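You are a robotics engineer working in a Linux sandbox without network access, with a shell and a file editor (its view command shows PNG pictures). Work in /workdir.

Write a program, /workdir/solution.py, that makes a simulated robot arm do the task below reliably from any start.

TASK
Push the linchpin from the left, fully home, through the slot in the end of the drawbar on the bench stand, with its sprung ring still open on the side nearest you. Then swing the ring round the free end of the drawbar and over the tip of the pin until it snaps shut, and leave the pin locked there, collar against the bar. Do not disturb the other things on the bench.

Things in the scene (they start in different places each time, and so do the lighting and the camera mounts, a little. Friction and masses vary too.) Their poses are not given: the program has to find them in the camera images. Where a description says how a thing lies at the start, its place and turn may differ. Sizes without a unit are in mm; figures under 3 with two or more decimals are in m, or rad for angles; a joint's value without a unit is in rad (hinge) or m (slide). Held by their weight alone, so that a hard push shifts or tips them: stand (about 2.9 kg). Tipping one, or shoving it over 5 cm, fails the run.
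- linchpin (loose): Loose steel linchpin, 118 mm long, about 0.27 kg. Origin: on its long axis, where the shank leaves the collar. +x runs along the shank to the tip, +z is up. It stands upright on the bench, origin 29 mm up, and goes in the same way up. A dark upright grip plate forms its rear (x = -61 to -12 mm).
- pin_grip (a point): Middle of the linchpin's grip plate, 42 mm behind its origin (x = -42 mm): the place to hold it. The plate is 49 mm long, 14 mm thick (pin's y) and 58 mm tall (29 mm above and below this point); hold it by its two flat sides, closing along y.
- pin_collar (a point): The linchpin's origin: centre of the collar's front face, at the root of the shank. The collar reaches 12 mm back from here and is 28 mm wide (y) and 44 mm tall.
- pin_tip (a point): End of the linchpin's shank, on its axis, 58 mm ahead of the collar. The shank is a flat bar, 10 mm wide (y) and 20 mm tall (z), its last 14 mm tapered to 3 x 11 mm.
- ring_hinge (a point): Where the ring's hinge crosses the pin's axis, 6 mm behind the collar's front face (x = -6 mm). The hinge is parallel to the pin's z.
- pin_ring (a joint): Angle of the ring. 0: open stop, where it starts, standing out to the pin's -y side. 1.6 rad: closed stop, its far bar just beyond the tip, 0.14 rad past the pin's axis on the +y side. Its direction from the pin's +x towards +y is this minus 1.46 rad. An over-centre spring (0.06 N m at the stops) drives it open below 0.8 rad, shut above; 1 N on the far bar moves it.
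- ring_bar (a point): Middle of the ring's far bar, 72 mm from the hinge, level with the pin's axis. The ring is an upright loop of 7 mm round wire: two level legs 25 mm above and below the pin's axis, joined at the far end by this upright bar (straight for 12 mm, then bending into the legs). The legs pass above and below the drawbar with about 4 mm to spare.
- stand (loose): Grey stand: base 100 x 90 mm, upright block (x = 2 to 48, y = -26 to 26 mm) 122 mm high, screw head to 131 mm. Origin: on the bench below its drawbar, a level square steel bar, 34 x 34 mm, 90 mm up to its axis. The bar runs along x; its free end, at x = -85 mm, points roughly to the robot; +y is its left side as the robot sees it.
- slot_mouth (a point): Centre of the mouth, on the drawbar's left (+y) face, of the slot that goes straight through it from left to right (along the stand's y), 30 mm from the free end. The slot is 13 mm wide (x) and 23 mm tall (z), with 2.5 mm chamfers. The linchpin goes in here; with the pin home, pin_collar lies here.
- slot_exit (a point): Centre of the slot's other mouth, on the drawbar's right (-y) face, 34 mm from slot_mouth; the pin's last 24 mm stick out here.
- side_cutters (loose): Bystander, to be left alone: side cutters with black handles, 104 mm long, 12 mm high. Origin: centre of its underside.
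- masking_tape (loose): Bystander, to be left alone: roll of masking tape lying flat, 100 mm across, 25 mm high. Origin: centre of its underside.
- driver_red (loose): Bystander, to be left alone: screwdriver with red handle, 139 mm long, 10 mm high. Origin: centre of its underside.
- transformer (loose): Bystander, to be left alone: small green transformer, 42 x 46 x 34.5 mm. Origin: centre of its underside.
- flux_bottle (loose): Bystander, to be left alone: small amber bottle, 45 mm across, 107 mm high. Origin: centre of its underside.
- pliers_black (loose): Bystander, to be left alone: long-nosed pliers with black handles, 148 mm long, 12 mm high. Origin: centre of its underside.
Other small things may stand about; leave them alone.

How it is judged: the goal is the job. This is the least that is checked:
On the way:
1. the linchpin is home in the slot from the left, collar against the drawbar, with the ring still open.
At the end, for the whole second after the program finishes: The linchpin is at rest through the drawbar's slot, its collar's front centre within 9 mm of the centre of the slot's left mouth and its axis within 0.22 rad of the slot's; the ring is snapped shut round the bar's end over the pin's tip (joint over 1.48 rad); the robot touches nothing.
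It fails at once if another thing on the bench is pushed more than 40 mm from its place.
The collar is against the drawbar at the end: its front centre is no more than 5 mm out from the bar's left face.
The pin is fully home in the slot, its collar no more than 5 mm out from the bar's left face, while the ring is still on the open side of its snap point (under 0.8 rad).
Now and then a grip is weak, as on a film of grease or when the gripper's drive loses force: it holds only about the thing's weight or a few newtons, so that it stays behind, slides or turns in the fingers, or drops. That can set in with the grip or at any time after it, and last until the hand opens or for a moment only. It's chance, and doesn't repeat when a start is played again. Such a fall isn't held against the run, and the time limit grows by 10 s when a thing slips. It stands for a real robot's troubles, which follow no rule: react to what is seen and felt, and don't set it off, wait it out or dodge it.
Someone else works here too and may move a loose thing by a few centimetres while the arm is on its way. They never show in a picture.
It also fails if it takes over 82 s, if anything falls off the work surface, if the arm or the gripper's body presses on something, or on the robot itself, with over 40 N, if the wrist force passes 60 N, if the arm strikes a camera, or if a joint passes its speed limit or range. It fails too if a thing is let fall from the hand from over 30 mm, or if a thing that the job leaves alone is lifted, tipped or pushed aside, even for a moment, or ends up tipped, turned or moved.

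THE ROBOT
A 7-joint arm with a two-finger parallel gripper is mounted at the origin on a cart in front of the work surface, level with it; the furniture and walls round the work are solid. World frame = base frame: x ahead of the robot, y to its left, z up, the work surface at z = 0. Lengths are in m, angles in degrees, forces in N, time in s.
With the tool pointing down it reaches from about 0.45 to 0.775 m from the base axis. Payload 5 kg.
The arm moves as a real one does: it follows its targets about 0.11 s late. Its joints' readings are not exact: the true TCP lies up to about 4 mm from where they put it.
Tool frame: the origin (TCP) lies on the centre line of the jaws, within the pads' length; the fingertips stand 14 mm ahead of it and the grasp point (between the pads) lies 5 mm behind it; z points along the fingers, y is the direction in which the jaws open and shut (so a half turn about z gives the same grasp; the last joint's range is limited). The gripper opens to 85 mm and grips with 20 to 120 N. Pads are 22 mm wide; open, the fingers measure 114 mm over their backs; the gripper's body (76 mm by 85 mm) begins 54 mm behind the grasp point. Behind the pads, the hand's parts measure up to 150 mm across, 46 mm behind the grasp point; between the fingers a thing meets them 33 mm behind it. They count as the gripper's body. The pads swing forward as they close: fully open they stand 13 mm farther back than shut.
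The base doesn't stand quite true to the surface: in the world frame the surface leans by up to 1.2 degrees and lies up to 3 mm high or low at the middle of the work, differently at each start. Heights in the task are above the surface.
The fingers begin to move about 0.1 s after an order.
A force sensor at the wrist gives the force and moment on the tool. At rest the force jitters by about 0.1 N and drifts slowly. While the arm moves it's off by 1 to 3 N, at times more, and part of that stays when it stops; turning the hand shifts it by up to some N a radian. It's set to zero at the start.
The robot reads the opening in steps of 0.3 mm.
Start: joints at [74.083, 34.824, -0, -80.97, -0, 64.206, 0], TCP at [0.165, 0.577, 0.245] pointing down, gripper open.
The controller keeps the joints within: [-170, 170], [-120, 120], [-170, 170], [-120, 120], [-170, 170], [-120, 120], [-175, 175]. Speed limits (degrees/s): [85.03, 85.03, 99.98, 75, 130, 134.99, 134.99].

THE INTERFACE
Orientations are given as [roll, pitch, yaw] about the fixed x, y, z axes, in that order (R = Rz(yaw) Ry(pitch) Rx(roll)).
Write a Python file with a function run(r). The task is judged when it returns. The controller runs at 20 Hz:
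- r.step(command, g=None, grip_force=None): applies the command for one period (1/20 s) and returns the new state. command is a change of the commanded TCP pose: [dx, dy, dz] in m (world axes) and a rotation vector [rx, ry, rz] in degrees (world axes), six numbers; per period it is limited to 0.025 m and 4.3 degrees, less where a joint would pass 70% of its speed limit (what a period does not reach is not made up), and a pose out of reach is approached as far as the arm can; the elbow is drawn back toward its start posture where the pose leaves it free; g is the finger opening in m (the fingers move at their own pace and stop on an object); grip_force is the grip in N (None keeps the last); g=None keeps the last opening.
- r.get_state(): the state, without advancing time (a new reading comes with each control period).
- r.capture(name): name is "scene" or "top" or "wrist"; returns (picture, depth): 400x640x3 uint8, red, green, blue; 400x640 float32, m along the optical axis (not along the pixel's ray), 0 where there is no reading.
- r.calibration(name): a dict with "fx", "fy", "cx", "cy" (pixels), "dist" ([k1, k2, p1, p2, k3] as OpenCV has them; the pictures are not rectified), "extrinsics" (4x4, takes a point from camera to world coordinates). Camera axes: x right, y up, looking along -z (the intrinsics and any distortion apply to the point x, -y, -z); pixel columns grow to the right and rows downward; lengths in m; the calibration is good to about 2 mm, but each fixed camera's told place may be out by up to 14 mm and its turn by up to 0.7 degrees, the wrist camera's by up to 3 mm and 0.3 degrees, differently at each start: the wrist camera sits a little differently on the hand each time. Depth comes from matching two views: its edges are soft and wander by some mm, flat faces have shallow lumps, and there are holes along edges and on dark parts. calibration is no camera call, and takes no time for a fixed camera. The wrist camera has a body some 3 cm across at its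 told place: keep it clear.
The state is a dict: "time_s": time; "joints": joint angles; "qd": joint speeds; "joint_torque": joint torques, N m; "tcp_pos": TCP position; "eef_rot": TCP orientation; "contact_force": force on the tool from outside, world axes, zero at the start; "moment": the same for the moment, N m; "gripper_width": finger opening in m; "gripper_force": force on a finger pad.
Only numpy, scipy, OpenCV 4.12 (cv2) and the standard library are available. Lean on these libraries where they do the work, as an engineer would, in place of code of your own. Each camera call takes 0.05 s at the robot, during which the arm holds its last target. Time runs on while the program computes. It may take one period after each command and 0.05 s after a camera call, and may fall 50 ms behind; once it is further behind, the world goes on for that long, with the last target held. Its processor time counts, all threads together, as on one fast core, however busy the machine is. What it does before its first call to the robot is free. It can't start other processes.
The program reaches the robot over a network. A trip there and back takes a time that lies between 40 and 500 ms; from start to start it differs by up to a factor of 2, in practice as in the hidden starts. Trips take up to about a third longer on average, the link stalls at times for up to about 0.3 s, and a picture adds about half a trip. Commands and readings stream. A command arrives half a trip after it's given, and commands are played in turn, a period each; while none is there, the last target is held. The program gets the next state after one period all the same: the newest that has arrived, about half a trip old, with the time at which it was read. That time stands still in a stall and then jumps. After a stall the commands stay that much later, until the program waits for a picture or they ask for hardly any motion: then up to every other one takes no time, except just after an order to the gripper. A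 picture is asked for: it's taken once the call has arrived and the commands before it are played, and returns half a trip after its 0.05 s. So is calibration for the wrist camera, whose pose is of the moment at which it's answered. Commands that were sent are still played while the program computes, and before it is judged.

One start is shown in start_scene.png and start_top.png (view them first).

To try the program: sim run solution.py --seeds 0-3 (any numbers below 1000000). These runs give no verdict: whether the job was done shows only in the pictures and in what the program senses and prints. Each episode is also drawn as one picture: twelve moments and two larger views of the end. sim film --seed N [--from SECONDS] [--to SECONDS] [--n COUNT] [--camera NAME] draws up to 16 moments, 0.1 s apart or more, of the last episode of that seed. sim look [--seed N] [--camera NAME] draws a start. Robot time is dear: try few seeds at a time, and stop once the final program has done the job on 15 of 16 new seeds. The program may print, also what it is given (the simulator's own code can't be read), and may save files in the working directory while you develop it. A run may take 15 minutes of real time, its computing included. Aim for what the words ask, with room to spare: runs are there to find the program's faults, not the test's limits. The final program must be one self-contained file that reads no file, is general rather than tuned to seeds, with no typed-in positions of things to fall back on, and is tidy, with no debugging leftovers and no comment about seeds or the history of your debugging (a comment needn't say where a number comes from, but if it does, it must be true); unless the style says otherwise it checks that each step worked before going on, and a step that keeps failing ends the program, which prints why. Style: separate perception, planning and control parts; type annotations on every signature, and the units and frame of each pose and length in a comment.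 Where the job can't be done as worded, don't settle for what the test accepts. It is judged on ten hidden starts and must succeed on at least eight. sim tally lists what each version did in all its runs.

View /workdir/start_scene.png

View /workdir/start_top.png

```bash
cd /workdir; ls -la; sim --help; sim run --help; sim look --help; sim film --help; nproc; python3 -c "import matplotlib; print(matplotlib.__version__)"
```

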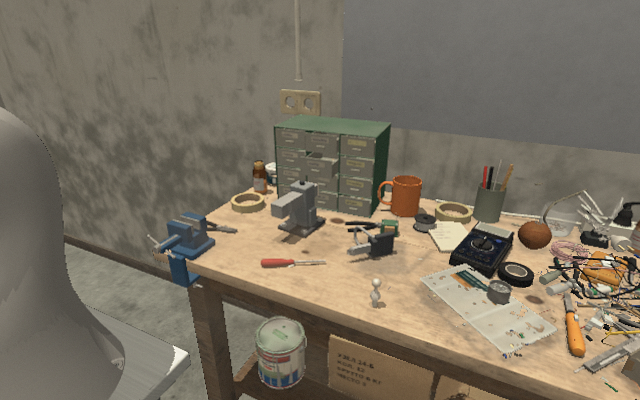

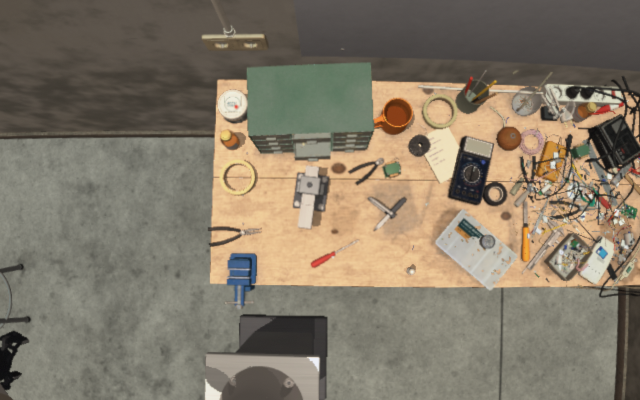

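```text
total 724
drwxr-xr-x  3 agent agent   4096 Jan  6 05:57 .
drwxr-xr-x 23 root  root    4096 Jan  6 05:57 ..
drwxr-xr-x  2 agent agent   4096 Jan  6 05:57 pics
-rw-r--r--  1 agent agent 398011 Jan  1  1970 start_scene.png
-rw-r--r--  1 agent agent 325938 Jan  1  1970 start_top.png
usage: sim [-h] {run,look,film,tally} ...

positional arguments:
  {run,look,film,tally}

options:
  -h, --help            show this help message and exit
usage: sim run [-h] [--seeds SEEDS] [--film] program

positional arguments:
  program

options:
  -h, --help     show this help message and exit
  --seeds SEEDS
  --film
usage: sim look [-h] [--seed SEED] [--camera CAMERA]

options:
  -h, --help       show this help message and exit
  --seed SEED
  --camera CAMERA
usage: sim film [-h] [--seed SEED] [--from START] [--to STOP] [--n N]
                [--camera CAMERA]

options:
  -h, --help       show this help message and exit
  --seed SEED
  --from START
  --to STOP
  --n N
  --camera CAMERA
4
Traceback (most recent call last):
  File "<string>", line 1, in <module>
    import matplotlib; print(matplotlib.__version__)
    ^^^^^^^^^^^^^^^^^
ModuleNotFoundError: No module named 'matplotlib'
```

```bash
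cd /workdir; ls pics; sim tally; for s in 1 2 3 4 5 6; do sim look --seed $s --camera top; done; sim look --seed 1 --camera wrist; python3 -c "import cv2,scipy,numpy,sys;print(cv2.__version__,scipy.__version__,numpy.__version__,sys.version)"
```

```text
no runs yet
picture: /workdir/pics/look_1.png
picture: /workdir/pics/look_2.png
picture: /workdir/pics/look_3.png
picture: /workdir/pics/look_4.png
picture: /workdir/pics/look_5.png
picture: /workdir/pics/look_6.png
picture: /workdir/pics/look_7.png
4.12.0 1.16.1 2.3.5 3.13.15 (main, Aug  5 2026, 12:25:43) [GCC 15.3.0]
```

```bash
cd /workdir; python3 -c "
import cv2,numpy as np
ims=[cv2.imread(f'pics/look_{i}.png') for i in range(1,7)]
print(ims[0].shape)
ims=[cv2.resize(i,(640,400)) for i in ims]
ims=[cv2.resize(i[80:320,170:530],None,fx=2,fy=2,interpolation=cv2.INTER_CUBIC) for i in ims]
cv2.imwrite('m.png',np.vstack([np.hstack(ims[i:i+2]) for i in (0,2,4)]))"
```

View /workdir/m.png

View /workdir/pics/look_7.png

```text
(400, 640, 3)
```

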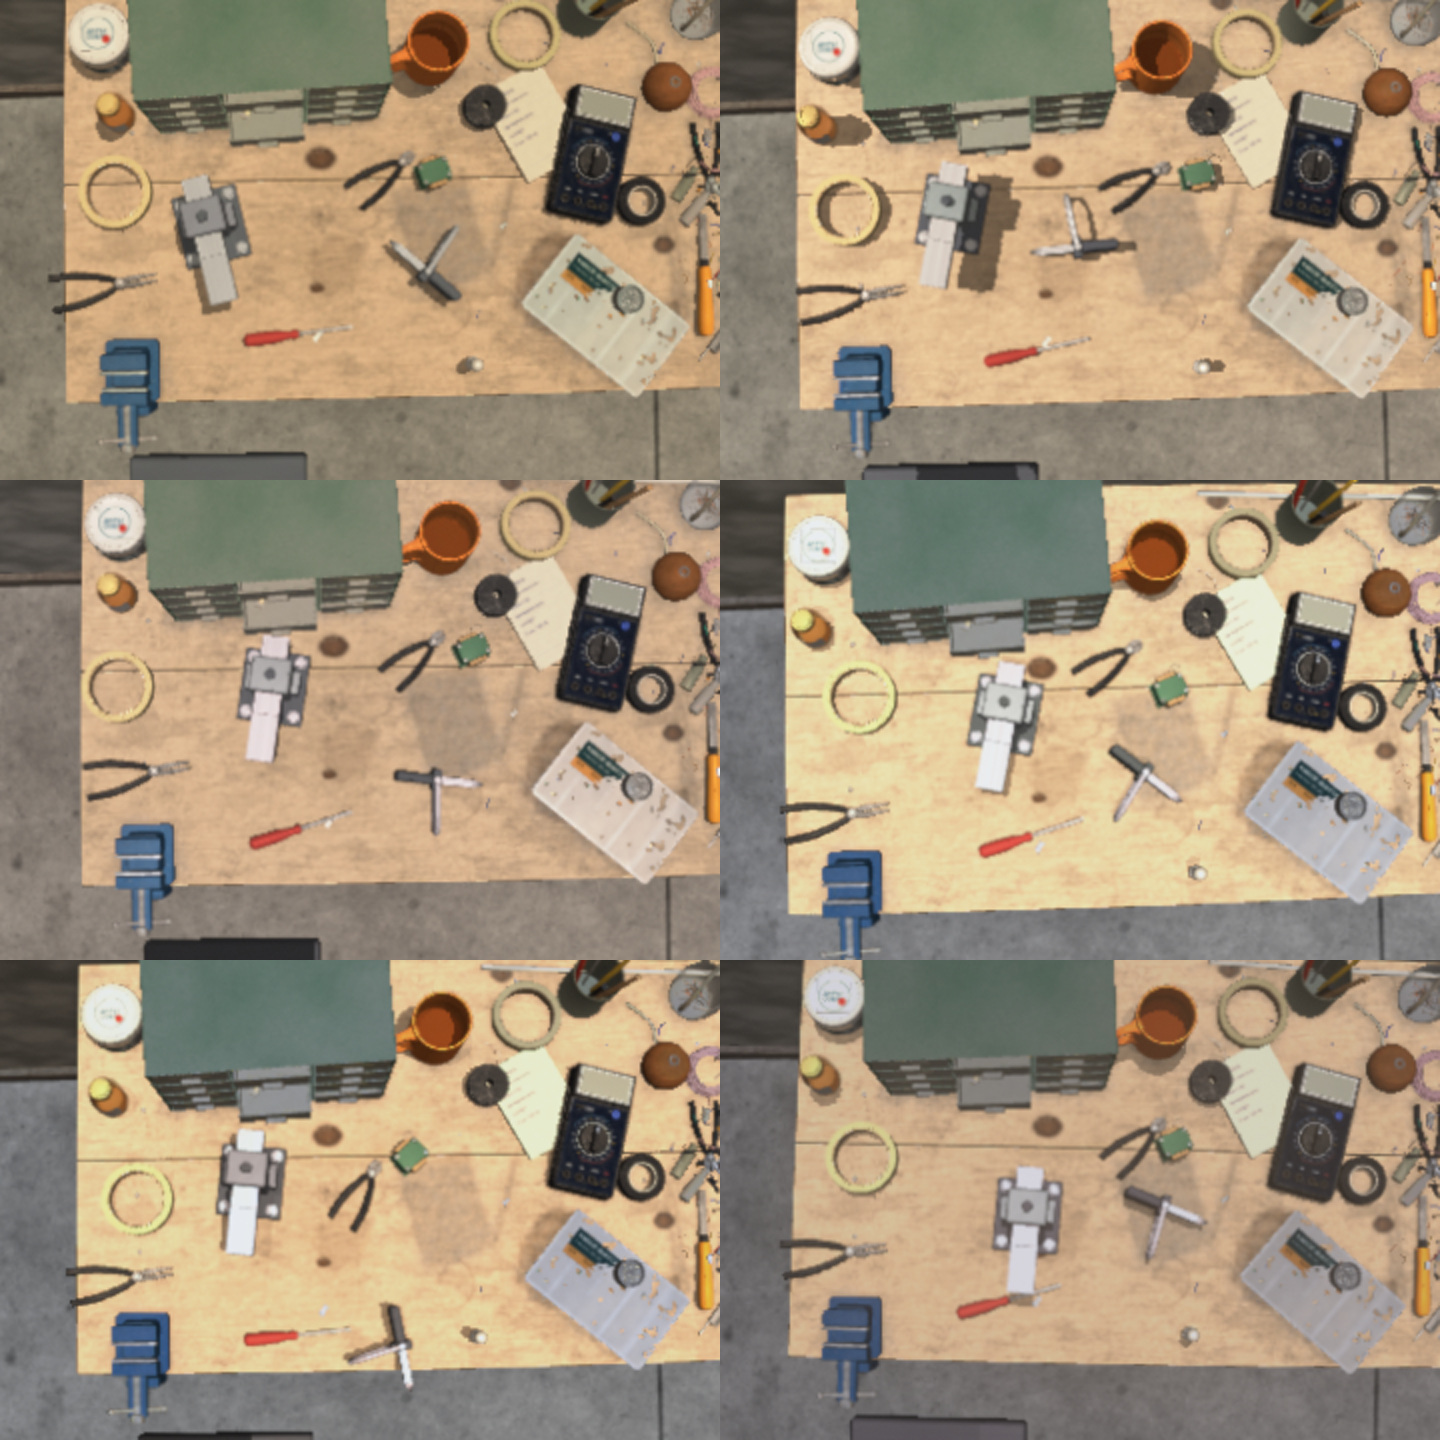

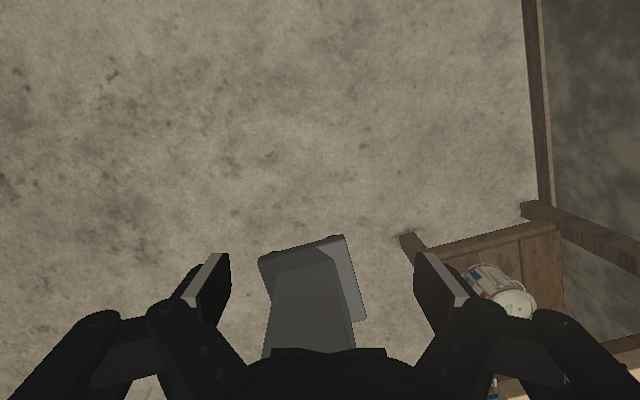

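```bash
cd /workdir; mkdir -p d; cat > probe0.py <<'E'
import numpy as np, pickle, time
def run(r):
    np.set_printoptions(precision=4,suppress=True)
    s=r.get_state(); print(s)
    out={}
    for n in ('top','scene','wrist'):
        im,d=r.capture(n); t=r.get_state()['time_s']; c=r.calibration(n); print(n,t,r.get_state()['time_s'],c)
        out[n]=(im,d,c)
    out['s']=s
    pickle.dump(out,open('d/p0_%d.pkl'%(time.time()*1000%1e8),'wb'))
E
sim run probe0.py --seeds 1-1; ls d
```

```text
seed 1: ran (1.94 s)
  peaks (forces smoothed over 0.04 s; joint_speed as a share of its limit): {'wrist_N': 0.03, 'joint_speed': 0.0}
  printed:
    {'time_s': 0.0, 'joints': array([ 74.0838,  34.8253,   0.0004, -80.9718,   0.0006,  64.2067,
            -0.0009]), 'qd': array([-0.0421,  0.0117,  0.0573,  0.0542,  0.0254,  0.0494,  0.0361]), 'joint_torque': array([ -0.9646, -58.1332,  -0.851 ,  23.9988,  -0.6537,   0.0041,
             0.0284]), 'tcp_pos': array([0.1645, 0.577 , 0.2453]), 'eef_rot': array([-179.9992,    0.0038,   74.0848]), 'contact_force': array([0., 0., 0.]), 'moment': array([ 0.002 , -0.0046,  0.0014]), 'gripper_force': 0.0, 'gripper_width': 0.08552599999999999}
    top 0.1333 0.1333 {'fx': 511.3230552869903, 'fy': 511.3230552869903, 'cx': 325.11680855586854, 'cy': 203.00863488487317, 'dist': array([-0.1658,  0.    ,  0.    ,  0.    ,  0.    ]), 'extrinsics': array([[-0.019 ,  0.9993, -0.031 ,  0.5   ],
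           [-0.9998, -0.0189,  0.0024, -0.1682],
           [ 0.0018,  0.031 ,  0.9995,  1.3862],
           [ 0.    ,  0.    ,  0.    ,  1.    ]])}
    scene 0.3083 0.3083 {'fx': 360.8573819264339, 'fy': 360.8573819264339, 'cx': 315.0995255240242, 'cy': 200.97019224024936, 'dist': array([0.0159, 0.    , 0.    , 0.    , 0.    ]), 'extrinsics': array([[ 0.4615,  0.4253, -0.7785, -0.1137],
           [-0.887 ,  0.208 , -0.4122, -0.542 ],
           [-0.0134,  0.8808,  0.4733,  0.5017],
           [ 0.    ,  0.    ,  0.    ,  1.    ]])}
    wrist 0.5 0.6 {'fx': 309.8459717633228, 'fy': 309.8459717633228, 'cx': 313.64274388848685, 'cy': 197.3196992707968, 'dist': array([-0.0053,  0.    ,  0.    ,  0.    ,  0.    ]), 'extrinsics': array([[ 0.9615,  0.264 ,  0.076 ,  0.1782],
           [-0.2747,  0.9222,  0.2723,  0.6486],
           [ 0.0018, -0.2827,  0.9592,  0.3731],
           [ 0.    ,  0.    ,  0.    ,  1.    ]])}
1 run
p0_16210254.pkl
```

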